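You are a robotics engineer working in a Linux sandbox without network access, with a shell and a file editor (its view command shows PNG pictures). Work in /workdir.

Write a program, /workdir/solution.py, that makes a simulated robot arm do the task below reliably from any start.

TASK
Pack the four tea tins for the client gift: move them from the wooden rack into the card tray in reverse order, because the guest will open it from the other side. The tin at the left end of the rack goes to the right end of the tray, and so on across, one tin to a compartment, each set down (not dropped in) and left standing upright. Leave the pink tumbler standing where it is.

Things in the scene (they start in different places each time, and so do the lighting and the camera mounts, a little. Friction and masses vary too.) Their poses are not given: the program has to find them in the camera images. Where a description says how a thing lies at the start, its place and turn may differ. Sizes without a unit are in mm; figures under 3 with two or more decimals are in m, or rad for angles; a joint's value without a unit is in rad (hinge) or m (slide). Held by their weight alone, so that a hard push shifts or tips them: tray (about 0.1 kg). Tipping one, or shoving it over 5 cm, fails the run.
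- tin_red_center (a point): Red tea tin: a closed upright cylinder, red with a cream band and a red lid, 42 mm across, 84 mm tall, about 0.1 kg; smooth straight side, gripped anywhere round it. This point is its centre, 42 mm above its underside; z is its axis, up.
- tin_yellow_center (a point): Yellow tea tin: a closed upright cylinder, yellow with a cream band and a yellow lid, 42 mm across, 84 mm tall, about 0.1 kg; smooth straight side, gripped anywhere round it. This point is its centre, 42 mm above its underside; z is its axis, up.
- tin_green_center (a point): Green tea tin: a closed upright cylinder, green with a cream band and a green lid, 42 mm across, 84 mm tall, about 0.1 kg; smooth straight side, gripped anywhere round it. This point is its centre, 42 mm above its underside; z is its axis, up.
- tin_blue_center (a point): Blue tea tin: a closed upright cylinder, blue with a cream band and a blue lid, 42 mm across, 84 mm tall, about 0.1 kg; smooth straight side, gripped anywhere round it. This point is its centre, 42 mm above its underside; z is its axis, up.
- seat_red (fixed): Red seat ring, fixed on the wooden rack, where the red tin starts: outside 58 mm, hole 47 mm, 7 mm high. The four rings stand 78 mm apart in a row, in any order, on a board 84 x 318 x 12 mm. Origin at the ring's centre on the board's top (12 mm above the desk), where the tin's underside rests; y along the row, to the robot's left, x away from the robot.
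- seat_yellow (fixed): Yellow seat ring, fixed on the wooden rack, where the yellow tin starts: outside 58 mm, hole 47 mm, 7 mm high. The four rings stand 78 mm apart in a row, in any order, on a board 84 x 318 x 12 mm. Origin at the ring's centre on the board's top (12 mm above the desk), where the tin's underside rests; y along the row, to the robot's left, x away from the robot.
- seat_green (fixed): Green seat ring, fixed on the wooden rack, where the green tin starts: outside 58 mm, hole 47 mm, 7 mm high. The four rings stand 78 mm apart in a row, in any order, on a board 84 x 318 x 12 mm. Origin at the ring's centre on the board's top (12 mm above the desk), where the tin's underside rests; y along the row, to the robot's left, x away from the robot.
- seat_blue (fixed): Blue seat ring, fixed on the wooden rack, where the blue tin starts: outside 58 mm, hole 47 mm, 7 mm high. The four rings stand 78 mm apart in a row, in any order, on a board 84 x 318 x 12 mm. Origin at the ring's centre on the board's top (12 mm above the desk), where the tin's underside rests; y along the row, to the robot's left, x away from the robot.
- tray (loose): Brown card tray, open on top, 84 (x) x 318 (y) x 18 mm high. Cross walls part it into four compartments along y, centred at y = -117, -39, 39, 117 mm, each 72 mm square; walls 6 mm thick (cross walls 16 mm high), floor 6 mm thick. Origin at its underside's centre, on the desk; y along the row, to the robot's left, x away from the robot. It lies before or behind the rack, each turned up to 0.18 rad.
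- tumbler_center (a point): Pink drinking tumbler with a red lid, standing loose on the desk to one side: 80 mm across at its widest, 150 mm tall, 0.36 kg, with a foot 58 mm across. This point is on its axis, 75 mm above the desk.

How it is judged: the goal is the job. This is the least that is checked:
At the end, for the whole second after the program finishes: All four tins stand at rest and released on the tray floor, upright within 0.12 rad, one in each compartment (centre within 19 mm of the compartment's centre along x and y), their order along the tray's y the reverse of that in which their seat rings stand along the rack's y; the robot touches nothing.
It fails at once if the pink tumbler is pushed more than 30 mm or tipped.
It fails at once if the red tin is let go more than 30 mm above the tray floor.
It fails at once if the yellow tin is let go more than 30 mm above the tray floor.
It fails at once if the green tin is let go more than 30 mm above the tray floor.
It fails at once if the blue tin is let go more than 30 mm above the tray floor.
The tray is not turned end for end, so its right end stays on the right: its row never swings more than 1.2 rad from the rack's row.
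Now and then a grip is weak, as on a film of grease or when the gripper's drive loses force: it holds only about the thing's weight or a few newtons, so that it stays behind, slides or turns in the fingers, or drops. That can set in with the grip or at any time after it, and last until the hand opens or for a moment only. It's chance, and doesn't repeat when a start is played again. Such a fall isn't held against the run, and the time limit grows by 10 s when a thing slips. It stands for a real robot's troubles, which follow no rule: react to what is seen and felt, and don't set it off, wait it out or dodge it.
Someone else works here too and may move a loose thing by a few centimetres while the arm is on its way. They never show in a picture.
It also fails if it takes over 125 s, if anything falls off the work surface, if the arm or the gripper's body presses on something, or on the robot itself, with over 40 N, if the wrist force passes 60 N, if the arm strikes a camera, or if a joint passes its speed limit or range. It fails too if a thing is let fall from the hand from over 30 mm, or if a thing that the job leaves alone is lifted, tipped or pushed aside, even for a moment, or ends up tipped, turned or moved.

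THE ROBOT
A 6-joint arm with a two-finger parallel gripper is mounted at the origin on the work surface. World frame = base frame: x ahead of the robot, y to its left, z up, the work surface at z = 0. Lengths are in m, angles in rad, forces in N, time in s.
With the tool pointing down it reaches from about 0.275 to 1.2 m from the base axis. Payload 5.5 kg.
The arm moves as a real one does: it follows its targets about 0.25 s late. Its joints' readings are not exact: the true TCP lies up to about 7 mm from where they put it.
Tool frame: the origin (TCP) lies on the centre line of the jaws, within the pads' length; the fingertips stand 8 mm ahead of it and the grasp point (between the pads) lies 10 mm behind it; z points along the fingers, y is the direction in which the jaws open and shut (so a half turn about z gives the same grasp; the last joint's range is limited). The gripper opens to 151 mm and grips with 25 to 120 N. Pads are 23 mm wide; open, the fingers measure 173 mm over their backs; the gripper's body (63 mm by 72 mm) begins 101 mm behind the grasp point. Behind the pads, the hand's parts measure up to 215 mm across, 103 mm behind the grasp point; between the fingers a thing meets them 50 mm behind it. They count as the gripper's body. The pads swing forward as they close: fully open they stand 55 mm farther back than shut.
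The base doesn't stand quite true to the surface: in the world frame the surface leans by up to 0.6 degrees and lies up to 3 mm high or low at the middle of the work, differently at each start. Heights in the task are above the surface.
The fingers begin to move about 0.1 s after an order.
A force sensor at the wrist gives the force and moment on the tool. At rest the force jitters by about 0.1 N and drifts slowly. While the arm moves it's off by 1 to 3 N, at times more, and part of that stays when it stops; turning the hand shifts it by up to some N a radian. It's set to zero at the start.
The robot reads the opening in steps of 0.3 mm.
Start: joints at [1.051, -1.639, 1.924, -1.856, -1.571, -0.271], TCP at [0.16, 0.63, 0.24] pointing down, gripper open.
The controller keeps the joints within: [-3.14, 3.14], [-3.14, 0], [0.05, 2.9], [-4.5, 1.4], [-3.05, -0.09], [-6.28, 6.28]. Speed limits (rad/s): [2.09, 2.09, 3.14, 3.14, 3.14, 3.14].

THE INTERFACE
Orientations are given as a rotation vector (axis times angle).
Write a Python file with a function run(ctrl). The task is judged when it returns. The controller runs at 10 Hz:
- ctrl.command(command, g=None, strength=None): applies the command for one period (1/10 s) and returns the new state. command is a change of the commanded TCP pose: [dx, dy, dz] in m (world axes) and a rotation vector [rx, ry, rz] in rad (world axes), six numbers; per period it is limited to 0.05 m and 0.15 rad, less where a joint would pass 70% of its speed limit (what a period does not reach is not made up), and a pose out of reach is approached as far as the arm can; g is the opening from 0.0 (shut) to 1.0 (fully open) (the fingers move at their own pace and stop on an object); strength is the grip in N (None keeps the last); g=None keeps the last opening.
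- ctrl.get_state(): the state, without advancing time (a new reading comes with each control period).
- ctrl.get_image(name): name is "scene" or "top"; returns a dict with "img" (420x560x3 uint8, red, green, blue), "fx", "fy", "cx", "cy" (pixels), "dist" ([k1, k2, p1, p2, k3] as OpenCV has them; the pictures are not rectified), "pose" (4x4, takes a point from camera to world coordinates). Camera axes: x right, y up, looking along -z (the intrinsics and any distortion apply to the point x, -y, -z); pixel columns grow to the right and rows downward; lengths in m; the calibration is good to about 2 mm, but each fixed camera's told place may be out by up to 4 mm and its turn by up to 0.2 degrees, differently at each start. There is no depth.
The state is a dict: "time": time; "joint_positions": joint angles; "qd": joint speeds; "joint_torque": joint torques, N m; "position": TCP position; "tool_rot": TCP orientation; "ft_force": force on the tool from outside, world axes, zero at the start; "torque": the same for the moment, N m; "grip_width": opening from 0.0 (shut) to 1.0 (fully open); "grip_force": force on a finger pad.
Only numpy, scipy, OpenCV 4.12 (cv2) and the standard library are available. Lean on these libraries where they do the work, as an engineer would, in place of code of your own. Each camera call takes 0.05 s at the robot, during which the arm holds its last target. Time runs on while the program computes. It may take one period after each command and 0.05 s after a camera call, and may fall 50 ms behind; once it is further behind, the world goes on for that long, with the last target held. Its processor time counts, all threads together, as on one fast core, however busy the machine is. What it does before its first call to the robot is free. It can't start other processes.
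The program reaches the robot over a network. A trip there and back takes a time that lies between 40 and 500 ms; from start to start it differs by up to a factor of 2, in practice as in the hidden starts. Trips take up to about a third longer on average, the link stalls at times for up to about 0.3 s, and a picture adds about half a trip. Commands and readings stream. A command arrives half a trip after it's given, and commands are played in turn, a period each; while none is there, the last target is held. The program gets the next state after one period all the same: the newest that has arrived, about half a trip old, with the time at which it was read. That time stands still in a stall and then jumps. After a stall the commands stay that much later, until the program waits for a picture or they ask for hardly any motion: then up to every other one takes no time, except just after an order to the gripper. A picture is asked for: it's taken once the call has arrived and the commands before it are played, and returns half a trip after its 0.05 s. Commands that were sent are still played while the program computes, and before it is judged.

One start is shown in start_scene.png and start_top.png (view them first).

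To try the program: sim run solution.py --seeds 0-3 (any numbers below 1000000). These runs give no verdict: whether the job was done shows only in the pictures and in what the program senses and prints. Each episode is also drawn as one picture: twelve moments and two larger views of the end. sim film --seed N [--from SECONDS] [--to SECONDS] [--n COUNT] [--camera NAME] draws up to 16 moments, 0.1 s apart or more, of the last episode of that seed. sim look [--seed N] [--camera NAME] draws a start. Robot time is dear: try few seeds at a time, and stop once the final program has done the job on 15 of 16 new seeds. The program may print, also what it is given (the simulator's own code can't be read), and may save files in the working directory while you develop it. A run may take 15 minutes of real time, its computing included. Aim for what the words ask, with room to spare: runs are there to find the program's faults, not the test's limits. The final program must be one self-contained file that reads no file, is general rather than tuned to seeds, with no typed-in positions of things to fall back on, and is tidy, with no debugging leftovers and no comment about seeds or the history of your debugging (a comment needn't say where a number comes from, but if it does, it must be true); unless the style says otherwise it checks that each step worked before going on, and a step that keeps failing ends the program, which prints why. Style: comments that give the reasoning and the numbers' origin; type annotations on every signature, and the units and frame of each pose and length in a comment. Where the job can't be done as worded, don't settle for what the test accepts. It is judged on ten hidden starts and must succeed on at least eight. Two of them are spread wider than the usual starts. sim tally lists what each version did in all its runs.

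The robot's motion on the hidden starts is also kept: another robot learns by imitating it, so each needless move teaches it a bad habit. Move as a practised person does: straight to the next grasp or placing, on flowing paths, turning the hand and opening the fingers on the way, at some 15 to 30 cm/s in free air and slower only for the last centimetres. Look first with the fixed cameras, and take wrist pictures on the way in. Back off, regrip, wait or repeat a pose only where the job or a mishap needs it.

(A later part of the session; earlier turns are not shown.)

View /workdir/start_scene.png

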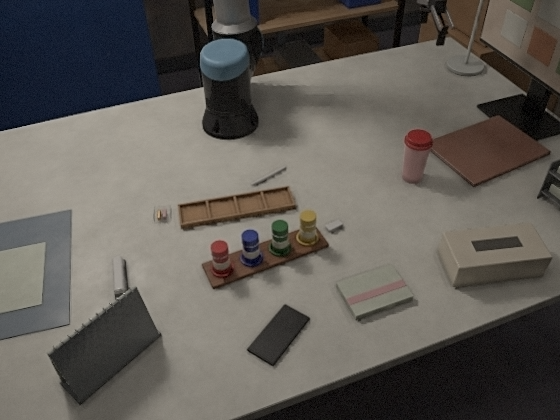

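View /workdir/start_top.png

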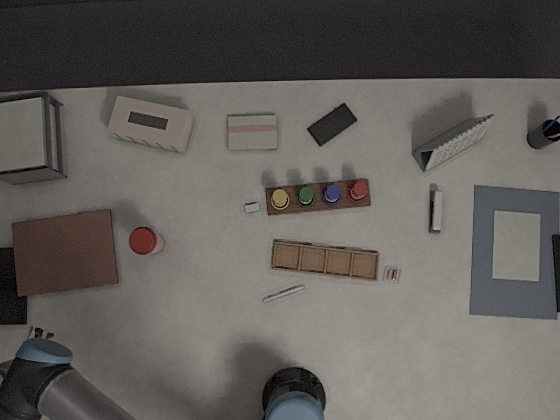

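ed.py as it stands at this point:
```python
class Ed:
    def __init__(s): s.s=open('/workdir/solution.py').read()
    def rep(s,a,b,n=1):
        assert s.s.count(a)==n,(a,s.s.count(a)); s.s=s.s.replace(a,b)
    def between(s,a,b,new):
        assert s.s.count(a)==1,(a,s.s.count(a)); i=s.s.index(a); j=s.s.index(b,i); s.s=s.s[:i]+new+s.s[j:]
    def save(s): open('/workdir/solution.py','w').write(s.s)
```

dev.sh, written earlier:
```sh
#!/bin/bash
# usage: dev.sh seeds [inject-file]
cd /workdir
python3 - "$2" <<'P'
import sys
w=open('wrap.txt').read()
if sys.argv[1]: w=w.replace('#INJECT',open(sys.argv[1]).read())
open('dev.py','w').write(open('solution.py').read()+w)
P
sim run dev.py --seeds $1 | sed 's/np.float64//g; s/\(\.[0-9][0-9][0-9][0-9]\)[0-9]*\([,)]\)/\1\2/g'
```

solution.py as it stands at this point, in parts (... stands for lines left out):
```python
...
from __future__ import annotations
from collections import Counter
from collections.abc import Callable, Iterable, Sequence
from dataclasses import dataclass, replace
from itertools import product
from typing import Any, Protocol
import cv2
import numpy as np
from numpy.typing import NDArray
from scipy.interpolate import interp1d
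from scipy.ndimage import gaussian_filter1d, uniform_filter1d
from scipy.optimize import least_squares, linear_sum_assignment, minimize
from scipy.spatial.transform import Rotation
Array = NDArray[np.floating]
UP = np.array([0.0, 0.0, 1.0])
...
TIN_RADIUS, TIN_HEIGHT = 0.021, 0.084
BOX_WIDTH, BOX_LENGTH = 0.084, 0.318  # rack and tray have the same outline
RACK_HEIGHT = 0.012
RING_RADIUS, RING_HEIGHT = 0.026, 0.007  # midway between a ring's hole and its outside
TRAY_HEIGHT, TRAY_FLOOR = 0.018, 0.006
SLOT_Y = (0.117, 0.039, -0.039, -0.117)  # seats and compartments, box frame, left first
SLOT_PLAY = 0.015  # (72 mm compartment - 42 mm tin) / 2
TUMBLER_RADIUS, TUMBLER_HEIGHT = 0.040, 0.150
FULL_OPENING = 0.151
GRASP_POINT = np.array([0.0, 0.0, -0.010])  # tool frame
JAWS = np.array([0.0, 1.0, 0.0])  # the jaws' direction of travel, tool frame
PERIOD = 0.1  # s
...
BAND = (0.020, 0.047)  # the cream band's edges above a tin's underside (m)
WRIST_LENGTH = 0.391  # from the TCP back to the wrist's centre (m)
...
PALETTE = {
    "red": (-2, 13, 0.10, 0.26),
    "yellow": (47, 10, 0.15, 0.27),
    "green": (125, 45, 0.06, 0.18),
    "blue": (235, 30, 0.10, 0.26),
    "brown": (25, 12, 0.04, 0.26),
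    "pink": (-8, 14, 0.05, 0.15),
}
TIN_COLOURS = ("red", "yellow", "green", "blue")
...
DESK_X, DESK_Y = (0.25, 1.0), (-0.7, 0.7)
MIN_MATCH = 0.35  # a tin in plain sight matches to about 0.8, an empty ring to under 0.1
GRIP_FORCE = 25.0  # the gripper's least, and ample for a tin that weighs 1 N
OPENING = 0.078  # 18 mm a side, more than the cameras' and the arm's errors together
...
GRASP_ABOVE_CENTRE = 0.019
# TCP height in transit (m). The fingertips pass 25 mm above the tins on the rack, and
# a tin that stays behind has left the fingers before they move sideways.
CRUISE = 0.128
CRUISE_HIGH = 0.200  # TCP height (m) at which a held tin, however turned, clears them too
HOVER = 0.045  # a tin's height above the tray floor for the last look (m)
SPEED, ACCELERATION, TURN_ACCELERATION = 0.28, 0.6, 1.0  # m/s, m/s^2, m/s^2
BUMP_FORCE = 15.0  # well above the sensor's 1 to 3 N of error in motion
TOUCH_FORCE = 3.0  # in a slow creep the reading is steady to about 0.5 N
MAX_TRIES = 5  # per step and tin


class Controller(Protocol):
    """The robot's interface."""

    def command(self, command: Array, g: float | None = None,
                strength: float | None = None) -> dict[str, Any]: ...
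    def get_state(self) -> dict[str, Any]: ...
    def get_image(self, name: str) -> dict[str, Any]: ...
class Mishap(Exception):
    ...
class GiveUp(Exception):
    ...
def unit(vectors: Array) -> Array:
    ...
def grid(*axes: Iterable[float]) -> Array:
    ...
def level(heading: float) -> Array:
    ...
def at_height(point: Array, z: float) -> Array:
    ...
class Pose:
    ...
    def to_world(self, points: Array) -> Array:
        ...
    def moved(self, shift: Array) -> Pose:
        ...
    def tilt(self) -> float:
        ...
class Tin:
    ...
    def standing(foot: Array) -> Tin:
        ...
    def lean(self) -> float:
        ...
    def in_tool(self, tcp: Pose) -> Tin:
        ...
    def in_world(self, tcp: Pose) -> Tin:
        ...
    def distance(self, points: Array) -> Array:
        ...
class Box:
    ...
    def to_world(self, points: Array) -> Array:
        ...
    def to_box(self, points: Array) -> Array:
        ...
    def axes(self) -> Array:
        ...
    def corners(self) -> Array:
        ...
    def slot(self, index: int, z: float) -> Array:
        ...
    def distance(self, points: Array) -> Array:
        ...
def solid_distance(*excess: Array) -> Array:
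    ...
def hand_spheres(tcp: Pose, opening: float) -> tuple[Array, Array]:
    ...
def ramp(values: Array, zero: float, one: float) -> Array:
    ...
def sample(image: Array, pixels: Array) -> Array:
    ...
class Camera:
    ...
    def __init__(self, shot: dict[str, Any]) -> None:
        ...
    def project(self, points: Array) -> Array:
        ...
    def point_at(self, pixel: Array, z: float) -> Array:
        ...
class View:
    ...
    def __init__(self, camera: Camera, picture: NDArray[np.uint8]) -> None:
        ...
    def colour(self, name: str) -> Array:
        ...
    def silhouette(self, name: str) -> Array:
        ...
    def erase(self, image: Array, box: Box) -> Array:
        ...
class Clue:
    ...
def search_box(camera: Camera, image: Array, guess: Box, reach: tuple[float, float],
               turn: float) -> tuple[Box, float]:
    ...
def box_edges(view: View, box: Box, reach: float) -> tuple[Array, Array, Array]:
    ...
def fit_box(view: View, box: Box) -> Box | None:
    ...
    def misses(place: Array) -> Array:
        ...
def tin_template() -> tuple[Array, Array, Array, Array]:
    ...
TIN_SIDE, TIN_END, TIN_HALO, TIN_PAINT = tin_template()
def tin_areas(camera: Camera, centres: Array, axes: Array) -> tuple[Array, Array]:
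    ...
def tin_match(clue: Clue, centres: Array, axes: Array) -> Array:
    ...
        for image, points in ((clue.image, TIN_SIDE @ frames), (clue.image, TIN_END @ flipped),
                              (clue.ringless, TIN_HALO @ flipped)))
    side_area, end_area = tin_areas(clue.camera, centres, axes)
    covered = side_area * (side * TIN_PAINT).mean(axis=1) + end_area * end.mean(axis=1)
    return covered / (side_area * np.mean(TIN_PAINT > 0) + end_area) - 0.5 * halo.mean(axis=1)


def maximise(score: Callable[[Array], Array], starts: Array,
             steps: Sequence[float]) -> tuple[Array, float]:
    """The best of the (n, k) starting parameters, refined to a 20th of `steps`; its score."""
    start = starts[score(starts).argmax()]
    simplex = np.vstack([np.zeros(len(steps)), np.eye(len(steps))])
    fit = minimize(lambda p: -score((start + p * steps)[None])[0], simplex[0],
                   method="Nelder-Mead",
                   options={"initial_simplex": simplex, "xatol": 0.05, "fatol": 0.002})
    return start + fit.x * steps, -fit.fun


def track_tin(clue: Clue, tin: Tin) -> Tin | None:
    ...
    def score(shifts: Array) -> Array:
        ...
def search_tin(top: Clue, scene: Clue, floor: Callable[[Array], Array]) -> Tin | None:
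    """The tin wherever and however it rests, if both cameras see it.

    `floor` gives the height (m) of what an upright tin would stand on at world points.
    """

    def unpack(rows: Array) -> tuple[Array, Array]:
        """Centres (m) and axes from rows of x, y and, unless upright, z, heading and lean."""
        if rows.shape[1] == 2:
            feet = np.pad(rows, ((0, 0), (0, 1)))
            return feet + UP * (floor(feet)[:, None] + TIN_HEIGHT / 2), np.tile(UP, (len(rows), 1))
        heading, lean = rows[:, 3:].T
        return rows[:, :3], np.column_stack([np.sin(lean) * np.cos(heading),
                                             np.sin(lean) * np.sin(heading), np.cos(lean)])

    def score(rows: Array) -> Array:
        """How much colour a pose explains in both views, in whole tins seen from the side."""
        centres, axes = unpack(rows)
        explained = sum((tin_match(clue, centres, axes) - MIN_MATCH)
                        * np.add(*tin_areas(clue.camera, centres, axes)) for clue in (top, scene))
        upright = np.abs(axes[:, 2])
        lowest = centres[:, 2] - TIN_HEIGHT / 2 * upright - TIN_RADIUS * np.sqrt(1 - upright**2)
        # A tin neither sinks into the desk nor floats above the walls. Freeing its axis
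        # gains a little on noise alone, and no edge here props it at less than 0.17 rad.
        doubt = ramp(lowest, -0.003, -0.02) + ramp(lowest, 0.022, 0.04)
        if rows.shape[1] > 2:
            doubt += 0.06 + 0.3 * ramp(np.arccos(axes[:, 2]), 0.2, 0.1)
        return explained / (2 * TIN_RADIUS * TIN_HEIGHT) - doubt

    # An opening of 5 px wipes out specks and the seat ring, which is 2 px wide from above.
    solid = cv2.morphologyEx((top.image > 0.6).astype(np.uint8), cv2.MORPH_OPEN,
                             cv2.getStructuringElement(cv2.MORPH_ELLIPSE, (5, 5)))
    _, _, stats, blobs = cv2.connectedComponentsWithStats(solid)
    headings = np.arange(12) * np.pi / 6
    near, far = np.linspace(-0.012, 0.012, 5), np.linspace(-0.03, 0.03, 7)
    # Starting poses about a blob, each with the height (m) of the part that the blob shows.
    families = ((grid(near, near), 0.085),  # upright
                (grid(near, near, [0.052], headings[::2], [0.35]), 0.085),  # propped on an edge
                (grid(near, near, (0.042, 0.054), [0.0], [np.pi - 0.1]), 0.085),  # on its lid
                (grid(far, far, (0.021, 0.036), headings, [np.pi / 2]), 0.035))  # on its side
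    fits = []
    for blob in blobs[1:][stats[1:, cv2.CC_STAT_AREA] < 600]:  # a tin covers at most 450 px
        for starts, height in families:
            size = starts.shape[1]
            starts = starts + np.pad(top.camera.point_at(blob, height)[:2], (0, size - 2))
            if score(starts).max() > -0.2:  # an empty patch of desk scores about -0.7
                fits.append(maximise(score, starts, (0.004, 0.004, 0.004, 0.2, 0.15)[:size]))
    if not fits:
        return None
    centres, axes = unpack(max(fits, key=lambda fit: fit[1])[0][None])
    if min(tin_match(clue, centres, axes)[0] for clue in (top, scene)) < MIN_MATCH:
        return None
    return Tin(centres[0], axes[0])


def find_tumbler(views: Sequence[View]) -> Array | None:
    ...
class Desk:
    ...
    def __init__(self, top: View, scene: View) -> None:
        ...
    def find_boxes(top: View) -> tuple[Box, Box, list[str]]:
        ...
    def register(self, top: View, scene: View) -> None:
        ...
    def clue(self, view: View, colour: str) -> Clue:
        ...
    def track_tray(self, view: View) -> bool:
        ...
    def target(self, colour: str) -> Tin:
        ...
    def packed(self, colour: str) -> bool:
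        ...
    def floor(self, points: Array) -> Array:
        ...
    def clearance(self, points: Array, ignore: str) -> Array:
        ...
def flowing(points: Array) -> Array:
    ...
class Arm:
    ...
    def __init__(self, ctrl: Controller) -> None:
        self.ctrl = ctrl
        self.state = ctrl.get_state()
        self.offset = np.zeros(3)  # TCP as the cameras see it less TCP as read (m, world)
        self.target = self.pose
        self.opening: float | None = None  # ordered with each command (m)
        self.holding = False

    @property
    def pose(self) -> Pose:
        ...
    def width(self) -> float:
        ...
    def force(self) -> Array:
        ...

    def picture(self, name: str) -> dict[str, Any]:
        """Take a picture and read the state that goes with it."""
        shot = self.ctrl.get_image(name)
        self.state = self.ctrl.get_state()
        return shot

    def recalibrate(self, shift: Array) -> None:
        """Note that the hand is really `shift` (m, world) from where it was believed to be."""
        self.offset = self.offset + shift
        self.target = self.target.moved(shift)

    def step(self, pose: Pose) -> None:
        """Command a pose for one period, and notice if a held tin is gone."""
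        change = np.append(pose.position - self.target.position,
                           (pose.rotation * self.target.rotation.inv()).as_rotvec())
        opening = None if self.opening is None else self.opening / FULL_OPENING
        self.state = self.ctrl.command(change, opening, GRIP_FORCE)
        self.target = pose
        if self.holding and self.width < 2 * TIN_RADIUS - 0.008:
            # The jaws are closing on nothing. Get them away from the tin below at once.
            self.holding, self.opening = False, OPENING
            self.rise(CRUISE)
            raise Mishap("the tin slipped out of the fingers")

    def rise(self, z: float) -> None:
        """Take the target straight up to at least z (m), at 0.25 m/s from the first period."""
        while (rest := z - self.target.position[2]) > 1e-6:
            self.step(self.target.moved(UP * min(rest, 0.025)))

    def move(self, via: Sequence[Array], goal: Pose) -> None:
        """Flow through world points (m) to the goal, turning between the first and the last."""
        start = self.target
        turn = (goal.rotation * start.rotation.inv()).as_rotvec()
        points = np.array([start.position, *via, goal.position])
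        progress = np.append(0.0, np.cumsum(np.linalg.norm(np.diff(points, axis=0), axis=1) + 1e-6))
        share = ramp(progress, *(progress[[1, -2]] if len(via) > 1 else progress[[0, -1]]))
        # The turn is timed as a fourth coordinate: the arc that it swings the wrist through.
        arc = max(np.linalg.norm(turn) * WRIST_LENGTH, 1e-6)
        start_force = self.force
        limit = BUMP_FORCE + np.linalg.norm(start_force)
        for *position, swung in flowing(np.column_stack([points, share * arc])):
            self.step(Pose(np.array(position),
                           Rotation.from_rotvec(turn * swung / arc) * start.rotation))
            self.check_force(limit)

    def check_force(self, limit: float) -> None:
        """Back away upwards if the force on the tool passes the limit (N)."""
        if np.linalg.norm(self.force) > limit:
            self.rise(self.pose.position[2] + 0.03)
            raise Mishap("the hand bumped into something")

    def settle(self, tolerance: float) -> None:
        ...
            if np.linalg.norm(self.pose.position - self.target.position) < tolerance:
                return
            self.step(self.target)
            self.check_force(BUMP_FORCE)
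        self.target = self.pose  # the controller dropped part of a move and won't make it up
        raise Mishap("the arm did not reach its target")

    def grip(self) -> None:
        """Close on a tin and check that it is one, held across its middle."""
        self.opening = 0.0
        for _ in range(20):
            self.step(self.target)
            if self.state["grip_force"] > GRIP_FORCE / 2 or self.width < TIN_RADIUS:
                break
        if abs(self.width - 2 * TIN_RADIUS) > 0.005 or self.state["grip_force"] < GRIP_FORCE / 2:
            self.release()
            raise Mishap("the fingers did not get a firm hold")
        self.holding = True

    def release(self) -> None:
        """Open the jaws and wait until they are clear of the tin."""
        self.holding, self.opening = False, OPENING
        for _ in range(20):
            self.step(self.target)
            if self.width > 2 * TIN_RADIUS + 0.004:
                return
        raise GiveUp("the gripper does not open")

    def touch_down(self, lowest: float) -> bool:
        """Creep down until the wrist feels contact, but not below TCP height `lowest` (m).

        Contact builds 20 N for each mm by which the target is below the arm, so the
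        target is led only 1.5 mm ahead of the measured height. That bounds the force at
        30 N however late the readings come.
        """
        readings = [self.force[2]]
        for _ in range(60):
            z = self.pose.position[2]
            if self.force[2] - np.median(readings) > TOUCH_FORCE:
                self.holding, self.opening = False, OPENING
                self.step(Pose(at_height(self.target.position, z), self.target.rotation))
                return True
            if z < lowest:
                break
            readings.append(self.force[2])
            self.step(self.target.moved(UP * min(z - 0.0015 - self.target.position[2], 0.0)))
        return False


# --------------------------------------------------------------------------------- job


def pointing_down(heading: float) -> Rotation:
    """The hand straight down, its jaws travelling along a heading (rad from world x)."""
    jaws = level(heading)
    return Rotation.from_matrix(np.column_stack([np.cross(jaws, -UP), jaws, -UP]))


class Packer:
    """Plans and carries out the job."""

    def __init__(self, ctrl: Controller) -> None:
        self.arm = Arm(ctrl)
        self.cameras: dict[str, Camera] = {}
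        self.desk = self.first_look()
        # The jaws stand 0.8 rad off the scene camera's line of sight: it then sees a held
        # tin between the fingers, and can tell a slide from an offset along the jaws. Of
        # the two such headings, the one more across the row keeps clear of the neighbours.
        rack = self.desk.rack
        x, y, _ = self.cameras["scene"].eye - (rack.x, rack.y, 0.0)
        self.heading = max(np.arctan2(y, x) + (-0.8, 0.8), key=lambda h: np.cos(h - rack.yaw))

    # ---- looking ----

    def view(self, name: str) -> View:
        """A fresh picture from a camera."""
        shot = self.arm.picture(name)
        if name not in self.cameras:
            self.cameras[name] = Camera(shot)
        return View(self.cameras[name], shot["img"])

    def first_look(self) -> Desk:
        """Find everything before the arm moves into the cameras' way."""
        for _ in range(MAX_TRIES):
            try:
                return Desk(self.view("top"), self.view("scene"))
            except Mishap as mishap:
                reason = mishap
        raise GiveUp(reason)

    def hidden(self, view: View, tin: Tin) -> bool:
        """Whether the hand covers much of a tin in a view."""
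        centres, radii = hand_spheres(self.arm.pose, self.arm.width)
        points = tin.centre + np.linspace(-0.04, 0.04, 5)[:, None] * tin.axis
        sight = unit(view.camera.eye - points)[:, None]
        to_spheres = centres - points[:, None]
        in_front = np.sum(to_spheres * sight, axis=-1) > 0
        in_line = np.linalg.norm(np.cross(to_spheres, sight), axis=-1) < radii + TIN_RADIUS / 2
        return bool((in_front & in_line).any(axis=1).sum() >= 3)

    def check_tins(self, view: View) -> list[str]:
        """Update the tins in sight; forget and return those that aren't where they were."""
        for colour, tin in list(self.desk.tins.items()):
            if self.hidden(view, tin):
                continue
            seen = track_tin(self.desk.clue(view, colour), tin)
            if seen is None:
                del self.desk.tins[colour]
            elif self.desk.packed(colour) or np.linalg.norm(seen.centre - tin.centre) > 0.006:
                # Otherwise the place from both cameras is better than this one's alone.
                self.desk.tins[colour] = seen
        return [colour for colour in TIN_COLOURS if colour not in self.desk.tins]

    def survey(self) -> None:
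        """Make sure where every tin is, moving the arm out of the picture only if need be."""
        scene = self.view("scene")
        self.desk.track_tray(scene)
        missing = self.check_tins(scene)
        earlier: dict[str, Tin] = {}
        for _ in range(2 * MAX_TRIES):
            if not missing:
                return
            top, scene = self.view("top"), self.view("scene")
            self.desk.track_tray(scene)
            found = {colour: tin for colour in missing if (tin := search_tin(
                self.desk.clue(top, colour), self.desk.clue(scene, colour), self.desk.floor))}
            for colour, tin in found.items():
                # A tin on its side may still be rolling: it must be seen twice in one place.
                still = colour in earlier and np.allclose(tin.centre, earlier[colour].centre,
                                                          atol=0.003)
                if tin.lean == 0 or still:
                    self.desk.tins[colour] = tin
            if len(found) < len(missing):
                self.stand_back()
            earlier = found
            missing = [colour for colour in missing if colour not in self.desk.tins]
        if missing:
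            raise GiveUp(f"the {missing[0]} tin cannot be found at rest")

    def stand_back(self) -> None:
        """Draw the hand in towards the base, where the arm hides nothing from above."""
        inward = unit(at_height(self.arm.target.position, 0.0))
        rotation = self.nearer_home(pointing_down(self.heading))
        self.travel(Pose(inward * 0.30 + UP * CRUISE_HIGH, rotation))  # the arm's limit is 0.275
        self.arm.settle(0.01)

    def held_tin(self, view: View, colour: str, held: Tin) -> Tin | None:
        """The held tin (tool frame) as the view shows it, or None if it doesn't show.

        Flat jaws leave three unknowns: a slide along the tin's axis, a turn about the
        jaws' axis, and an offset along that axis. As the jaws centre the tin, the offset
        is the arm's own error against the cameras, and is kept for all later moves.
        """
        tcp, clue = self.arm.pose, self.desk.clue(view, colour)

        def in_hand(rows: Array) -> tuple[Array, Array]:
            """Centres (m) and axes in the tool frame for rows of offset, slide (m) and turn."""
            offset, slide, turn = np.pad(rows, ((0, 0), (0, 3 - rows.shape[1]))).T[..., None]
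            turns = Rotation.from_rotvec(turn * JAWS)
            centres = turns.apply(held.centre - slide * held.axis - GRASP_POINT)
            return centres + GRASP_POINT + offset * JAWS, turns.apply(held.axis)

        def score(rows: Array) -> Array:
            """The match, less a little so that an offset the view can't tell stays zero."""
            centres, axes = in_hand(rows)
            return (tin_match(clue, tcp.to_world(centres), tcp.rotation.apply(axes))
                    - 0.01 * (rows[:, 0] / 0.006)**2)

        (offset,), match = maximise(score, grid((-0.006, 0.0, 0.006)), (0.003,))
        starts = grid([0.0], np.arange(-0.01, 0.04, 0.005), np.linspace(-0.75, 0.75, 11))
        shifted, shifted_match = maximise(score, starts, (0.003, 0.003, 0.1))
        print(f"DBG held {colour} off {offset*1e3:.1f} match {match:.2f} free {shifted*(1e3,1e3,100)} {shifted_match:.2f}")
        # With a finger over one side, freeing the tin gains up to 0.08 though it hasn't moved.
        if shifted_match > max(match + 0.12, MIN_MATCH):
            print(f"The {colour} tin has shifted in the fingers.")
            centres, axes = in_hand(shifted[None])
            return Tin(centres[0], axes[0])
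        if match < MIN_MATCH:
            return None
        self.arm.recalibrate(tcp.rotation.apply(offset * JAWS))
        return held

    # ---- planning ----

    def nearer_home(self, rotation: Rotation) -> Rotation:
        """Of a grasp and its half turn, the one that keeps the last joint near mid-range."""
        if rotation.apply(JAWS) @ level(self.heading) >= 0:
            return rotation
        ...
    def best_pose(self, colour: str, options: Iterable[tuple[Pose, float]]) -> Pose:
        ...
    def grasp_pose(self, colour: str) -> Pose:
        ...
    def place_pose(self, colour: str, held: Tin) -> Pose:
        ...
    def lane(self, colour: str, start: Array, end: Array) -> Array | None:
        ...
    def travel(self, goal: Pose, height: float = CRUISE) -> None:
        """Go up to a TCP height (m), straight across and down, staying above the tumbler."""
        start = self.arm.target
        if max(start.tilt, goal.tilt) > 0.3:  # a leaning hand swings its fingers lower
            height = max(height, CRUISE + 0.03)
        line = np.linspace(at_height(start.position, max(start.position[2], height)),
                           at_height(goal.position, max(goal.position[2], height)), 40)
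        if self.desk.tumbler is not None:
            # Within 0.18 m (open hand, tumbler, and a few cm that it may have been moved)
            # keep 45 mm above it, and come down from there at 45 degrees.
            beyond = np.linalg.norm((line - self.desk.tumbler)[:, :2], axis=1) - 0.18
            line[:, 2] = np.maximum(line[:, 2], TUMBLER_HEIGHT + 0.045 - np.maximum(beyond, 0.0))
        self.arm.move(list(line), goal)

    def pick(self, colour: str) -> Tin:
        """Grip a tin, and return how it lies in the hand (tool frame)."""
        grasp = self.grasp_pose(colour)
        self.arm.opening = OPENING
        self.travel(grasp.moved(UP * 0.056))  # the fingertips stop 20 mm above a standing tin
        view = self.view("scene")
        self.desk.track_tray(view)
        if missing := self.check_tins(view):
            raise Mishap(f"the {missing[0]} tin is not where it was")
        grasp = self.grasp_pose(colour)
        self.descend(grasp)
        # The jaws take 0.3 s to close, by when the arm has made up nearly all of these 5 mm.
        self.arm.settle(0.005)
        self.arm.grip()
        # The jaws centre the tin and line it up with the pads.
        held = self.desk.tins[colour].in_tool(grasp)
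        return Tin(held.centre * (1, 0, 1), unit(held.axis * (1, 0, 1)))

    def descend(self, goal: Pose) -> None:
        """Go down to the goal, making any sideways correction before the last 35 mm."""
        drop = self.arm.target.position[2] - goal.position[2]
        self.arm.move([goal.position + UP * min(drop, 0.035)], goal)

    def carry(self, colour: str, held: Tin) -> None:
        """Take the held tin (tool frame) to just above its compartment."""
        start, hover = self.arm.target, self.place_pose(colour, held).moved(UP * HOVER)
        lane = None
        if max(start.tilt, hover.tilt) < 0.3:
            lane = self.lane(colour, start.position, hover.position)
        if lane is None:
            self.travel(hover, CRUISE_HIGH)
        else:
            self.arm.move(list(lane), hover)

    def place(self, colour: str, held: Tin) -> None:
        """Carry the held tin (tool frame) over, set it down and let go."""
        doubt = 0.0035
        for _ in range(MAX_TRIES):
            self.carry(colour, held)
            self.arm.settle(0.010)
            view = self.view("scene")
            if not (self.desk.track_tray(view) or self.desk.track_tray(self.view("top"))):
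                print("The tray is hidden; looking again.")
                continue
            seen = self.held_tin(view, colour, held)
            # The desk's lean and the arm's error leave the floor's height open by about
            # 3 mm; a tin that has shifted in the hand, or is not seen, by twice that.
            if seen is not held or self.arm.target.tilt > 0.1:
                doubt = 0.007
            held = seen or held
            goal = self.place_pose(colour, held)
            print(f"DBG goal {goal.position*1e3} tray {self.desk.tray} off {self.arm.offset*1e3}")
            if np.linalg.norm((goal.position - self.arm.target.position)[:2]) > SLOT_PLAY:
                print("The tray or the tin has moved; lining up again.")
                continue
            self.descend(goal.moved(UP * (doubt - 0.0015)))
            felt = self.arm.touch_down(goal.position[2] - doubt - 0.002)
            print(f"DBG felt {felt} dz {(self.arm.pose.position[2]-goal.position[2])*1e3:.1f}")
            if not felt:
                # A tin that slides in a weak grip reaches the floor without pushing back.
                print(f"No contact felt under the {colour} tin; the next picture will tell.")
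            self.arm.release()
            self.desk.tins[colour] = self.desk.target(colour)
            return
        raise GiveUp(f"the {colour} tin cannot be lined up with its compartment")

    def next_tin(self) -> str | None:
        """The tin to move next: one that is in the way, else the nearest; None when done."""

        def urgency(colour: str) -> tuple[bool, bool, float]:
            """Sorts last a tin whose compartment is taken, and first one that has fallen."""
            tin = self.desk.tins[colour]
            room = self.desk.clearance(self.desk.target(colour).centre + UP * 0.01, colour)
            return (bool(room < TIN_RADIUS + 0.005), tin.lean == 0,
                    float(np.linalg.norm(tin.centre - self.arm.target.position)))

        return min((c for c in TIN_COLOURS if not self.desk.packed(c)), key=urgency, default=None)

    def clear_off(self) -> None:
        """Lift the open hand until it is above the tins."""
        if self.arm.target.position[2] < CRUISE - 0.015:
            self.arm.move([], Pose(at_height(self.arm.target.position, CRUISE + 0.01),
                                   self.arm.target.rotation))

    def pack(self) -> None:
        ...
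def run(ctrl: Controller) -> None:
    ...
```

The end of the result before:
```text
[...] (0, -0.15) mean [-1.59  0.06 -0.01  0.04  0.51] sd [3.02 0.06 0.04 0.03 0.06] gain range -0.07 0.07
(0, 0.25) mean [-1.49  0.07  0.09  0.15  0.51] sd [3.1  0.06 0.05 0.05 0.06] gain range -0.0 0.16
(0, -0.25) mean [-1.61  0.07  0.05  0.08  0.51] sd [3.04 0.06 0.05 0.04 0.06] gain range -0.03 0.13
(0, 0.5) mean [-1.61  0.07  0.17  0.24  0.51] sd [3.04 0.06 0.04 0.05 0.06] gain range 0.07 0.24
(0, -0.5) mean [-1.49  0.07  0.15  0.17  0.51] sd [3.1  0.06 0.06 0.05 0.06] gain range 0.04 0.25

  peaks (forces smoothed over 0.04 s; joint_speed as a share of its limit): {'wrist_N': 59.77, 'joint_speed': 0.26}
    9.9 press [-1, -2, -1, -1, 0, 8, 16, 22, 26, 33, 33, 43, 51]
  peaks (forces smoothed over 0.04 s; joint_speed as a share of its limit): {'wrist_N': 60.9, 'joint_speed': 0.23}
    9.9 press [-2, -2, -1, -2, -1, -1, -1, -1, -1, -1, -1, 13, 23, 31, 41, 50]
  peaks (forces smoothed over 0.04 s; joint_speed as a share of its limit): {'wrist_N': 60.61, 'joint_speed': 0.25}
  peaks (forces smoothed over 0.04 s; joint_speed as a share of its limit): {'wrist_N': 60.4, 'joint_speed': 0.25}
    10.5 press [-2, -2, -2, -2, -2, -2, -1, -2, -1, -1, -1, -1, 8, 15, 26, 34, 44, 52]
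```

```bash
cd /workdir; cat > inj_ease.txt <<'E'
def td(self,lowest):
    self.move([],self.target.moved(UP*.005))
    w=self.width; print('w',w*1e3,self.state['grip_force'])
    for d in (-.002,-.001,-.0005,0,.0003,.0006,.0009):
        self.opening=w+d; o=[]
        for i in range(5): self.step(self.target); o.append((round(self.width*1e3,1),round(self.state['grip_force'],1)))
        print(d,o,self.force)
        if self.state['grip_force']<12: break
    F=[]
    for i in range(36):
        self.step(self.target.moved(-UP*.0005)); F.append((round(self.force[2]),round(self.state['grip_force'])))
        if self.force[2]>36: break
    print('press',F); self.step(self.target.moved(UP*.002)); return True
Arm.touch_down=td
_pl=Packer.place
def pl(self,*a):
    _pl(self,*a); self.clear_off(); raise GiveUp('test over')
Packer.place=pl
E
./dev.sh 4-5 inj_ease.txt | grep -v DBG
```

```text
seed 4: ran (17.95 s, 0.07 s of it while the program computed)
  peaks (forces smoothed over 0.04 s; joint_speed as a share of its limit): {'wrist_N': 18.8, 'joint_speed': 0.26}
  printed:
    8.6 w 41.06739389920425 26.471268947934732
    9.1 -0.002 [(41.1, 26.5), (41.1, 26.5), (41.1, 26.5), (41.1, 26.5), (41.1, 26.5)] [ 0.5 -0.4 -0.8]
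    9.6 -0.001 [(41.1, 26.5), (41.1, 26.5), (41.1, 26.5), (41.1, 26.5), (41.1, 26.5)] [ 0.4 -0.5 -0.8]
    10.1 -0.0005 [(41.1, 26.5), (41.1, 26.5), (41.1, 26.5), (41.1, 26.5), (41.1, 26.5)] [ 0.4 -0.4 -0.7]
    10.6 0 [(41.1, 26.5), (41.1, 26.5), (41.1, 23.3), (41.1, 23.3), (41.1, 23.3)] [ 0.6 -0.3 -0.7]
    11.1 0.0003 [(41.1, 23.3), (41.1, 23.3), (41.3, 16.2), (41.3, 16.1), (41.3, 16.1)] [ 0.5 -0.3 -0.7]
    11.6 0.0006 [(41.3, 16.1), (41.3, 16.1), (41.6, 9.9), (41.6, 9.9), (41.6, 9.9)] [ 0.4 -0.4 -0.7]
    15.2 press [(-1, 10), (-1, 10), (-1, 10), (-1, 10), (-1, 10), (-1, 10), (-1, 10), (-1, 10), (-1, 10), (-1, 10), (-1, 10), (-1, 10), (-1, 10), (0, 10), (0, 10), (5, 10), (6, 9), (11, 9), (16, 9), (18, 9), (18, 9), (18, 9), (18, 9), (18, 9), (18, 9), (19, 9), (19, 9), (19, 9), (19, 9), (19, 9), (19, 9), (19, 9), (19, 9), (19, 9), (19, 9), (19, 9)]
    16.4 Stopped: test over.
    16.4 /workdir/logs/r51097648.pkl
seed 5: ran (17.88 s, 0.09 s of it while the program computed)
  peaks (forces smoothed over 0.04 s; joint_speed as a share of its limit): {'wrist_N': 21.98, 'joint_speed': 0.23}
  printed:
    8.5 w 41.06739389920425 27.037170690232415
    9.0 -0.002 [(41.1, 27.0), (41.1, 27.0), (41.1, 27.0), (41.1, 27.0), (41.1, 27.0)] [ 0.  -0.6 -0.9]
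    9.5 -0.001 [(41.1, 27.0), (41.1, 27.0), (41.1, 27.0), (41.1, 27.0), (41.1, 27.0)] [ 0.2 -0.4 -1. ]
    10.0 -0.0005 [(41.1, 27.0), (41.1, 27.0), (41.1, 27.0), (41.1, 27.0), (41.1, 27.0)] [ 0.2 -0.4 -0.9]
    10.5 0 [(41.1, 27.0), (41.1, 27.0), (41.1, 27.0), (41.1, 23.0), (41.1, 23.0)] [ 0.3 -0.2 -0.9]
    11.0 0.0003 [(41.1, 23.0), (41.1, 23.0), (41.1, 23.0), (41.3, 15.6), (41.3, 15.6)] [ 0.3 -0.2 -1. ]
    11.5 0.0006 [(41.3, 15.6), (41.3, 15.6), (41.3, 15.6), (41.6, 8.9), (41.6, 8.9)] [ 0.2 -0.3 -1. ]
    15.1 press [(-1, 9), (-1, 9), (-1, 9), (-1, 9), (-1, 9), (-1, 9), (-1, 9), (-1, 9), (-1, 9), (-1, 9), (-1, 9), (-1, 9), (-1, 9), (-1, 9), (-1, 9), (-1, 9), (-2, 9), (-1, 9), (-1, 9), (-1, 9), (-1, 9), (8, 9), (14, 9), (19, 9), (20, 9), (20, 9), (20, 9), (20, 9), (20, 9), (20, 9), (20, 9), (20, 9), (20, 9), (21, 9), (21, 9), (21, 9)]
    16.4 Stopped: test over.
    16.4 /workdir/logs/r51056579.pkl
seed 4 drawn, picture: /workdir/pics/film_31_4.png
seed 5 drawn, picture: /workdir/pics/film_31_5.png
2 run
```

```bash
cd /workdir; python3 - <<'E'
from ed import Ed
e=Ed()
# evidence
e.rep('''def maximise(''','''def tin_evidence(clue: Clue, centres: Array, axes: Array) -> Array:
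    """The match above MIN_MATCH, weighted by the area explained (1 for a whole side).

    This is the score for comparing poses of different lean: the plain match favours
    those that show little, as they fit inside any blob.
    """
    area = np.add(*tin_areas(clue.camera, centres, axes)) / (2 * TIN_RADIUS * TIN_HEIGHT)
    return (tin_match(clue, centres, axes) - MIN_MATCH) * area


def maximise(''')
e.rep('''        """How much colour a pose explains in both views, in whole tins seen from the side."""
        centres, axes = unpack(rows)
        explained = sum((tin_match(clue, centres, axes) - MIN_MATCH)
                        * np.add(*tin_areas(clue.camera, centres, axes)) for clue in (top, scene))
''','''        """The evidence for a pose in both views, less what speaks against it."""
        centres, axes = unpack(rows)
''')
e.rep("return explained / (2 * TIN_RADIUS * TIN_HEIGHT) - doubt","return tin_evidence(top, centres, axes) + tin_evidence(scene, centres, axes) - doubt")
e.rep("doubt += 0.06 + 0.3","doubt += 0.1 + 0.3")
e.rep('''    if min(tin_match(clue, centres, axes)[0] for clue in (top, scene)) < MIN_MATCH:
        return None
''','''    if min(tin_match(clue, centres, axes)[0] for clue in (top, scene)) < 0.5:
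        return None  # a half-hidden tin fits too many poses
''')
e.rep("TOUCH_FORCE = 3.0  # in a slow creep the reading is steady to about 0.5 N\n","TOUCH_FORCE = 6.0  # twice that error; contact builds 20 N per mm, so this costs no time\n")
e.rep('''        self.holding = False

    @property''','''        self.gripped_at: Array | None = None  # TCP position (m) where the held tin was taken

    @property''')
e.between('''        if self.holding and self.width <''','    def rise(','''        if self.gripped_at is None:
            return
        if self.width < 2 * TIN_RADIUS - 0.008:
            # The jaws are closing on nothing. Get them away from the tin below at once.
            self.gripped_at, self.opening = None, OPENING
            self.rise(CRUISE)
            raise Mishap("the tin slipped out of the fingers")
        # If the grip fades before the tin has left its place, it is best put back.
        if (self.opening == 0 and self.state["grip_force"] < GRIP_FORCE / 2
                and np.linalg.norm(pose.position - self.gripped_at) < 0.015):
            self.release(Pose(self.gripped_at, pose.rotation))
            raise Mishap("the grip went weak")

''')
e.rep('''    def move(self, via: Sequence[Array], goal: Pose) -> None:
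        """Flow through world points (m) to the goal, turning between the first and the last."""
''','''    def path(self, via: Sequence[Array], goal: Pose) -> list[Pose]:
        """A pose for each period of a flowing move through world points (m) to the goal.

        With two or more points, the hand turns only between the first and the last.
        """
''')
e.between('''        start_force = self.force
''','    def check_force','''        return [Pose(row[:3], Rotation.from_rotvec(turn * row[3] / arc) * start.rotation)
                for row in flowing(np.column_stack([points, share * arc]))]

    def move(self, via: Sequence[Array], goal: Pose) -> None:
        """Follow a flowing path through world points (m) to the goal, feeling for bumps."""
        limit = BUMP_FORCE + np.linalg.norm(self.force)  # a seat ring may still press on the tin
        for pose in self.path(via, goal):
            self.step(pose)
            self.check_force(limit)

''')
e.between('    def grip(self)','\n\n# ------','''    def grip(self) -> None:
        """Close on a tin and check that it is held firmly, across its middle."""
        free, firm = self.force, 0
        self.opening = 0.0
        for _ in range(15):
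            self.step(self.target)
            firm = firm + 1 if self.state["grip_force"] > GRIP_FORCE / 2 else 0
            if firm == 2 or self.width < TIN_RADIUS:  # the first firm reading may be a knock
                break
        if firm < 2 or abs(self.width - 2 * TIN_RADIUS) > 0.005:
            self.release(self.target)
            raise Mishap("the fingers did not get a firm hold")
        # Jaws that are off centre push the tin against its ring, with about 4 N per mm
        # beyond the ring's play. That shows the arm's error against the cameras.
        jaws = self.target.rotation.apply(JAWS)
        shift = -jaws * np.clip((self.force - free) @ jaws / 4000, -0.004, 0.004)
        print(f"DBG grip F {(self.force - free) @ jaws:.1f} w {self.width*1e3:.1f}")
        self.offset = self.offset + shift
        self.target = self.target.moved(shift)
        self.gripped_at = self.target.position

    def release(self, pose: Pose) -> None:
        """Open the jaws at a pose, and wait until they are clear of the tin."""
        self.gripped_at, self.opening = None, OPENING
        for _ in range(20):
            self.step(pose)
            if self.width > 2 * TIN_RADIUS + 0.004:
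                return
        raise GiveUp("the gripper does not open")

    def lower(self, goal: Pose, doubt: float) -> float | None:
        """Lower the held tin until it is felt to land, which is expected at the goal give
        or take `doubt` (m). Returns the TCP's height (m) at contact, or None if none is felt.

        The arm is stiff and its readings are late, so two things keep the force low. The
        last stretch is a creep in which the target leads the arm by only 2.5 mm. And over
        the last 18 mm the jaws ease by 0.5 mm, which halves the grip: a tin that lands
        early then slides in the pads at some 25 N, where a full grip holds past 60 N.
        """
        lead, free = 0.0025, self.force[2]
        eased = min(self.width + 0.0005, 2 * TIN_RADIUS - 0.0004)
        path = self.descent(goal.moved(UP * (doubt - lead)))
        for tick in range(len(path) + 60):
            creep = UP * min(self.pose.position[2] - lead - self.target.position[2], 0.0)
            pose = path[tick] if tick < len(path) else self.target.moved(creep)
            if pose.position[2] < goal.position[2] + 0.018:
                self.opening = eased
            self.step(pose)
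            if self.force[2] - free > TOUCH_FORCE:
                return self.pose.position[2]
            if self.pose.position[2] < goal.position[2] - doubt - lead:
                break
        return None

    def descent(self, goal: Pose) -> list[Pose]:
        """The path down to a goal, with any sideways correction made before the last 35 mm."""
        drop = self.target.position[2] - goal.position[2]
        return self.path([goal.position + UP * min(drop, 0.035)], goal)
''')
e.between('    def recalibrate(','    def step(','')
e.rep('''    def move(self, via: Sequence[Array], goal: Pose) -> None:
        """Follow a flowing path through world points (m) to the goal, feeling for bumps."""''','''    def follow(self, path: Iterable[Pose]) -> None:
        """Command a path, feeling for bumps."""''')
e.rep("for pose in self.path(via, goal):","for pose in path:")
e.rep("self.arm.move(list(line), goal)","self.arm.follow(self.arm.path(line, goal))")
e.rep("self.arm.move(list(lane), hover)","self.arm.follow(self.arm.path(lane, hover))")
e.rep('''            self.arm.move([], Pose(at_height(self.arm.target.position, CRUISE + 0.01),
                                   self.arm.target.rotation))''','''            rise = UP * (CRUISE + 0.01 - self.arm.target.position[2])
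            self.arm.follow(self.arm.path([], self.arm.target.moved(rise)))''')
e.rep("        self.descend(grasp)\n","        self.arm.follow(self.arm.descent(grasp))\n")
e.between('    def descend(','    def carry(','')
e.rep("np.linalg.norm(seen.centre - tin.centre) > 0.006","np.linalg.norm(seen.centre - tin.centre) > 0.009")
e.between('    def held_tin(','    # ---- planning','''    def shifted_tin(self, view: View, colour: str, held: Tin, margin: float) -> Tin | None:
        """The held tin (tool frame) if the view shows that it has shifted, else None.

        Between flat jaws it can slide along its axis and turn about theirs. That must
        explain the picture better, by `margin`, than the arm's error along the jaws does.
        """
        tcp, clue = self.arm.pose, self.desk.clue(view, colour)

        def shifted(rows: Array) -> tuple[Array, Array]:
            """Centres (m) and axes in the tool frame for rows of slide (m) and turn (rad)."""
            turns = Rotation.from_rotvec(rows[:, 1:] * JAWS)
            centres = turns.apply(held.centre - rows[:, :1] * held.axis - GRASP_POINT)
            return centres + GRASP_POINT, turns.apply(held.axis)

        def evidence(centres: Array, axes: Array) -> Array:
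            """The evidence for tins given in the tool frame."""
            return tin_evidence(clue, tcp.to_world(centres), tcp.rotation.apply(axes))

        offsets = np.linspace(-0.006, 0.006, 7)[:, None] * JAWS
        unmoved = evidence(held.centre + offsets, np.tile(held.axis, (len(offsets), 1))).max()
        starts = grid(np.arange(-0.015, 0.04, 0.005), np.linspace(-0.75, 0.75, 11))
        shift, moved = maximise(lambda rows: evidence(*shifted(rows)), starts, (0.003, 0.1))
        print(f"DBG held {colour} unmoved {unmoved:.2f} moved {moved:.2f} {shift*(1e3,100)}")
        if moved < max(unmoved, 0.0) + margin:
            return None
        centres, axes = shifted(shift[None])
        return Tin(centres[0], axes[0])

''')
e.between('    def place(self','    def next_tin','''    def place(self, colour: str, held: Tin) -> None:
        """Carry the held tin (tool frame) over, set it down and let go."""
        # Whether the tin's height in the hand is known from the arm alone, not from pictures.
        sure, landed_early = self.desk.tins[colour].lean == 0, False
        for _ in range(MAX_TRIES):
            self.carry(colour, held)
            self.arm.settle(0.010)
            view = self.view("scene")
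            # With a finger across it, an unmoved tin may seem shifted by a margin of 0.08.
            if shifted := self.shifted_tin(view, colour, held, 0.02 if landed_early else 0.11):
                print(f"The {colour} tin has shifted in the fingers.")
                held, sure = shifted, False
            if not (self.desk.track_tray(view) or self.desk.track_tray(self.view("top"))):
                print("The tray is hidden; looking again.")
                continue
            goal = self.place_pose(colour, held)
            print(f"DBG goal {goal.position*1e3} tilt {goal.tilt:.2f} off {self.arm.offset*1e3}")
            if np.linalg.norm((goal.position - self.arm.target.position)[:2]) > SLOT_PLAY:
                print("The tin is not over its compartment; lining up again.")
                continue
            # The desk's lean and the arm's error leave the floor's height open by 3.5 mm.
            doubt = 0.0035 if sure else 0.009
            contact = self.arm.lower(goal, doubt)
            print(f"DBG felt {contact and (contact-goal.position[2])*1e3}")
            if contact is not None and contact > goal.position[2] + doubt + 0.002:
                print(f"The {colour} tin landed early, perhaps on a wall; looking again.")
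                self.arm.opening, landed_early = 0.0, True
                self.arm.rise(goal.position[2] + HOVER)
                continue
            if contact is None:  # a tin sliding in a weak grip lands without pushing back
                print(f"No contact felt under the {colour} tin; the next picture will tell.")
            self.arm.release(Pose(at_height(goal.position, self.arm.pose.position[2]),
                                  goal.rotation))
            self.desk.tins[colour] = self.desk.target(colour)
            return
        raise GiveUp(f"the {colour} tin cannot be set down in its compartment")

''')
e.rep('''        start, hover = self.arm.target, self.place_pose(colour, held).moved(UP * HOVER)
        lane = None
''','''        start, hover = self.arm.target, self.place_pose(colour, held).moved(UP * HOVER)
        if np.linalg.norm(hover.position - start.position) < 0.03:  # only a touch-up
            self.arm.follow(self.arm.path([], hover))
            return
        lane = None
''')
e.save()
E
python3 - <<'E'
w=open('/workdir/wrap.txt').read()
w=w.replace('''    try: _run(spy)
''','''    _init=Packer.__init__; PK=[]
    def init(s,c): _init(s,c); PK.append(s)
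    Packer.__init__=init
    try:
        _run(spy); p=PK[0]; D=p.desk; est=dict(D.tins); top=p.view('top'); D.track_tray(top); o=''
        for c in TIN_COLOURS:
            t=track_tin(D.clue(top,c),D.target(c)); loc=lambda t:((D.tray.to_box(t.centre)-D.tray.to_box(D.target(c).centre))[:2]*1e3)
            o+=f' {c} top {t and loc(t)} scene {c in est and loc(est[c])};'
        print('END',o)
''')
open('/workdir/wrap.txt','w').write(w)
E
./dev.sh 4-9
```

```text
seed 4: ran (36.53 s, 0.28 s of it while the program computed)
  peaks (forces smoothed over 0.04 s; joint_speed as a share of its limit): {'wrist_N': 23.06, 'joint_speed': 0.26}
  printed:
    5.3 DBG grip F 9.3 w 41.1
    8.0 DBG held blue unmoved 0.20 moved 0.18 [-3.7 10.6]
    8.0 DBG goal [632.3 -87.2  57. ] tilt 0.00 off [-2.1 -1.   0. ]
    9.3 DBG felt 1.2037538678844606
    13.2 DBG grip F 0.5 w 41.1
    16.0 DBG held red unmoved 0.39 moved 0.33 [-2.9  8.2]
    16.0 DBG goal [660.3 145.2  57. ] tilt 0.00 off [-2.2 -1.1  0. ]
    17.8 DBG felt -0.6714636236421976
    21.8 DBG grip F 1.2 w 41.1
    24.2 DBG held green unmoved 0.23 moved 0.23 [-4.   9.3]
    24.2 DBG goal [641.3  -9.5  57. ] tilt 0.00 off [-2.5 -1.2  0. ]
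    25.8 DBG felt -0.1491542115187594
    29.5 DBG grip F -0.6 w 41.1
    31.9 DBG held yellow unmoved 0.39 moved 0.31 [-0.1  1.4]
    31.9 DBG goal [650.4  68.   57. ] tilt 0.00 off [-2.3 -1.1  0. ]
    33.5 DBG felt -0.3089286202286115
    34.9 All four tins are seen standing in the tray, in reverse order.
    35.1 END  red top None scene [-1.2 -2.3]; yellow top None scene [-0.4 -2.8]; green top None scene [0.3 0.8]; blue top [ 6.  -1.1] scene [-0.6 -1.3];
    35.2 /workdir/logs/r52389534.pkl
seed 5: ran (35.51 s, 0.23 s of it while the program computed)
  peaks (forces smoothed over 0.04 s; joint_speed as a share of its limit): {'wrist_N': 25.91, 'joint_speed': 0.23}
  printed:
    5.6 DBG grip F 5.0 w 41.1
    7.9 DBG held green unmoved 0.20 moved 0.22 [-6.9 10.1]
    7.9 DBG goal [438.8  66.5  57. ] tilt 0.00 off [-1.2 -0.4  0. ]
    9.8 DBG felt -1.7893118075799352
    13.4 DBG grip F 0.5 w 41.1
    15.8 DBG held yellow unmoved 0.34 moved 0.27 [0.4 5.3]
    15.8 DBG goal [462.6 220.7  57. ] tilt 0.00 off [-1.3 -0.4  0. ]
    17.1 DBG felt 1.0778063890302323
    20.9 DBG grip F -0.6 w 41.1
    23.0 DBG held blue unmoved 0.30 moved 0.28 [-5.2  7.7]
    23.0 DBG goal [450.8 143.6  57. ] tilt 0.00 off [-1.2 -0.4  0. ]
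    24.6 DBG felt -0.4200550254804952
    28.7 DBG grip F 1.1 w 41.1
    31.6 DBG held red unmoved 0.40 moved 0.33 [-2.8  7.9]
    31.6 DBG goal [474.1 297.7  57. ] tilt 0.00 off [-1.4 -0.5  0. ]
    32.6 DBG felt 2.6347620144333006
    33.9 All four tins are seen standing in the tray, in reverse order.
    34.1 END  red top [-2.2 -2.3] scene [-5.6 -1.8]; yellow top [5.4 2.5] scene [-1.2 -2.1]; green top [0.3 0.9] scene [ 0.7 -0.1]; blue top None scene [-3.9 -1.1];
    34.2 /workdir/logs/r52315574.pkl
seed 6: ran (35.59 s, 0.28 s of it while the program computed)
  peaks (forces smoothed over 0.04 s; joint_speed as a share of its limit): {'wrist_N': 19.71, 'joint_speed': 0.25}
  printed:
    5.4 DBG grip F 3.5 w 41.1
    7.8 DBG held red unmoved 0.30 moved 0.31 [-6.9  6.1]
    7.8 DBG goal [696.9 -23.   57. ] tilt 0.00 off [-0.8 -0.4  0. ]
    9.4 DBG felt -0.5892889951405883
    13.3 DBG grip F 0.6 w 41.1
    15.9 DBG held blue unmoved 0.33 moved 0.28 [-2.8  5.3]
    15.9 DBG goal [706.2 132.9  57. ] tilt 0.00 off [-0.9 -0.4  0. ]
    17.4 DBG felt -0.05456808590906248
    21.3 DBG grip F 0.2 w 41.1
    23.4 DBG held yellow unmoved 0.27 moved 0.23 [-3.5  6.4]
    23.4 DBG goal [701.4  54.9  57. ] tilt 0.00 off [-1.  -0.4  0. ]
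    24.5 DBG felt 2.087946156284853
    28.4 DBG grip F 0.3 w 41.1
    31.3 DBG held green unmoved 0.30 moved 0.29 [-2.8  9. ]
    31.3 DBG goal [710.2 211.   57. ] tilt 0.00 off [-1.  -0.5  0. ]
    32.7 DBG felt 0.39004175348564263
    34.0 All four tins are seen standing in the tray, in reverse order.
    34.2 END  red top [-1.7  0.3] scene [-2.   0.6]; yellow top None scene [-0.1 -2.1]; green top None scene [ 0.1 -3.2]; blue top None scene [-0.6 -1.3];
    34.2 /workdir/logs/r52378438.pkl
seed 7: ran (36.95 s, 0.23 s of it while the program computed)
  peaks (forces smoothed over 0.04 s; joint_speed as a share of its limit): {'wrist_N': 25.98, 'joint_speed': 0.25}
  printed:
    5.8 DBG grip F 4.1 w 41.1
    8.3 DBG held yellow unmoved 0.25 moved 0.23 [-4.3  7.8]
    8.3 DBG goal [ 488.9 -106.6   57. ] tilt 0.00 off [-0.9 -0.4 -0. ]
    10.4 DBG felt -2.891415941037451
    14.3 DBG grip F -0.4 w 41.1
    17.0 DBG held green unmoved 0.36 moved 0.30 [-2.2  1.9]
    17.0 DBG goal [460.3 125.9  57. ] tilt 0.00 off [-0.8 -0.4 -0. ]
    18.4 DBG felt 0.7138180172456612
    22.4 DBG grip F -0.9 w 41.1
    24.6 DBG held blue unmoved 0.32 moved 0.28 [-4.4  5.2]
    24.6 DBG goal [479. -29.  57.] tilt 0.00 off [-0.6 -0.3 -0. ]
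    26.4 DBG felt -1.4666514674309128
    30.2 DBG grip F -0.6 w 41.1
    32.4 DBG held red unmoved 0.38 moved 0.34 [-5.5  1.4]
    32.4 DBG goal [469.4  48.5  57. ] tilt 0.00 off [-0.5 -0.2 -0. ]
    34.0 DBG felt -0.44792102933131905
    35.3 All four tins are seen standing in the tray, in reverse order.
    35.5 END  red top None scene [-3.3 -1. ]; yellow top [ 0.9 -2.3] scene [ 0.3 -0.8]; green top None scene [-2.6 -1.5]; blue top [-0.4 -3.4] scene [-2.8 -1.3];
    35.6 /workdir/logs/r52364360.pkl
seed 8: ran (38.09 s, 0.42 s of it while the program computed)
  peaks (forces smoothed over 0.04 s; joint_speed as a share of its limit): {'wrist_N': 22.11, 'joint_speed': 0.25}
  printed:
    5.7 DBG grip F -0.1 w 41.1
    8.8 DBG held red unmoved 0.16 moved 0.21 [-5.3  0.6]
    8.8 DBG goal [ 702.1 -180.3   57. ] tilt 0.00 off [0. 0. 0.]
    10.3 DBG felt 0.5439323791855757
    14.4 DBG grip F 0.0 w 41.1
    16.8 DBG held blue unmoved 0.31 moved 0.27 [0.2 4.1]
    16.8 DBG goal [713.9  53.8  57. ] tilt 0.00 off [0. 0. 0.]
    18.4 DBG felt 0.17414504463257596
    22.5 DBG grip F 0.6 w 41.1
    24.9 DBG held green unmoved 0.19 moved 0.20 [ 0.3 18.1]
    24.9 DBG goal [709.5 -24.   57. ] tilt 0.00 off [-0.1 -0.1  0. ]
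    26.5 DBG felt 0.32364557199206223
    30.7 DBG grip F -0.1 w 41.1
    33.4 DBG held yellow unmoved 0.21 moved 0.19 [-2.   7.9]
    33.4 DBG goal [ 705.5 -101.9   57. ] tilt 0.00 off [-0.1 -0.   0. ]
    34.9 DBG felt 0.48361875552099115
    36.5 All four tins are seen standing in the tray, in reverse order.
    36.7 END  red top None scene [ 0.9 -0.2]; yellow top None scene [1.3 1.1]; green top [3.9 3.2] scene [ 5.3 -2.3]; blue top [ 1.5 -2.1] scene [ 2.1 -2.3];
    36.7 /workdir/logs/r52781829.pkl
seed 9: ran (37.08 s, 0.31 s of it while the program computed)
  peaks (forces smoothed over 0.04 s; joint_speed as a share of its limit): {'wrist_N': 27.62, 'joint_speed': 0.25}
  printed:
    5.5 DBG grip F -0.0 w 41.1
    8.6 DBG held red unmoved 0.24 moved 0.26 [-1.5  3.3]
    8.6 DBG goal [ 498.  -150.1   57. ] tilt 0.00 off [ 0.  0. -0.]
    9.8 DBG felt 1.6405751270917452
    13.9 DBG grip F 0.5 w 41.1
    16.4 DBG held yellow unmoved 0.28 moved 0.28 [1.5 6.3]
    16.4 DBG goal [463.   81.7  57. ] tilt 0.00 off [-0.1 -0.  -0. ]
    18.0 DBG felt 0.08179886145162629
    22.0 DBG grip F 0.4 w 41.1
    24.6 DBG held green unmoved 0.19 moved 0.21 [-0.3 10.7]
    24.6 DBG goal [486.2 -72.3  57. ] tilt 0.00 off [-0.2 -0.1 -0. ]
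    26.0 DBG felt 1.1342287498057047
    30.1 DBG grip F 0.6 w 41.1
    32.4 DBG held blue unmoved 0.28 moved 0.29 [-0.6  9. ]
    32.4 DBG goal [474.1   4.7  57. ] tilt 0.00 off [-0.3 -0.1 -0. ]
    34.0 DBG felt 0.6412739225729464
    35.4 All four tins are seen standing in the tray, in reverse order.
    35.7 END  red top [2.2 3.2] scene [1.  2.1]; yellow top None scene [1.6 0.4]; green top [ 1.4 -2.2] scene [3.2 1.3]; blue top None scene [-0.5  1.4];
    35.7 /workdir/logs/r52825667.pkl
seed 4 drawn, picture: /workdir/pics/film_37_4.png
seed 5 drawn, picture: /workdir/pics/film_37_5.png
seed 6 drawn, picture: /workdir/pics/film_37_6.png
seed 7 drawn, picture: /workdir/pics/film_37_7.png
seed 8 drawn, picture: /workdir/pics/film_37_8.png
seed 9 drawn, picture: /workdir/pics/film_37_9.png
6 run
```

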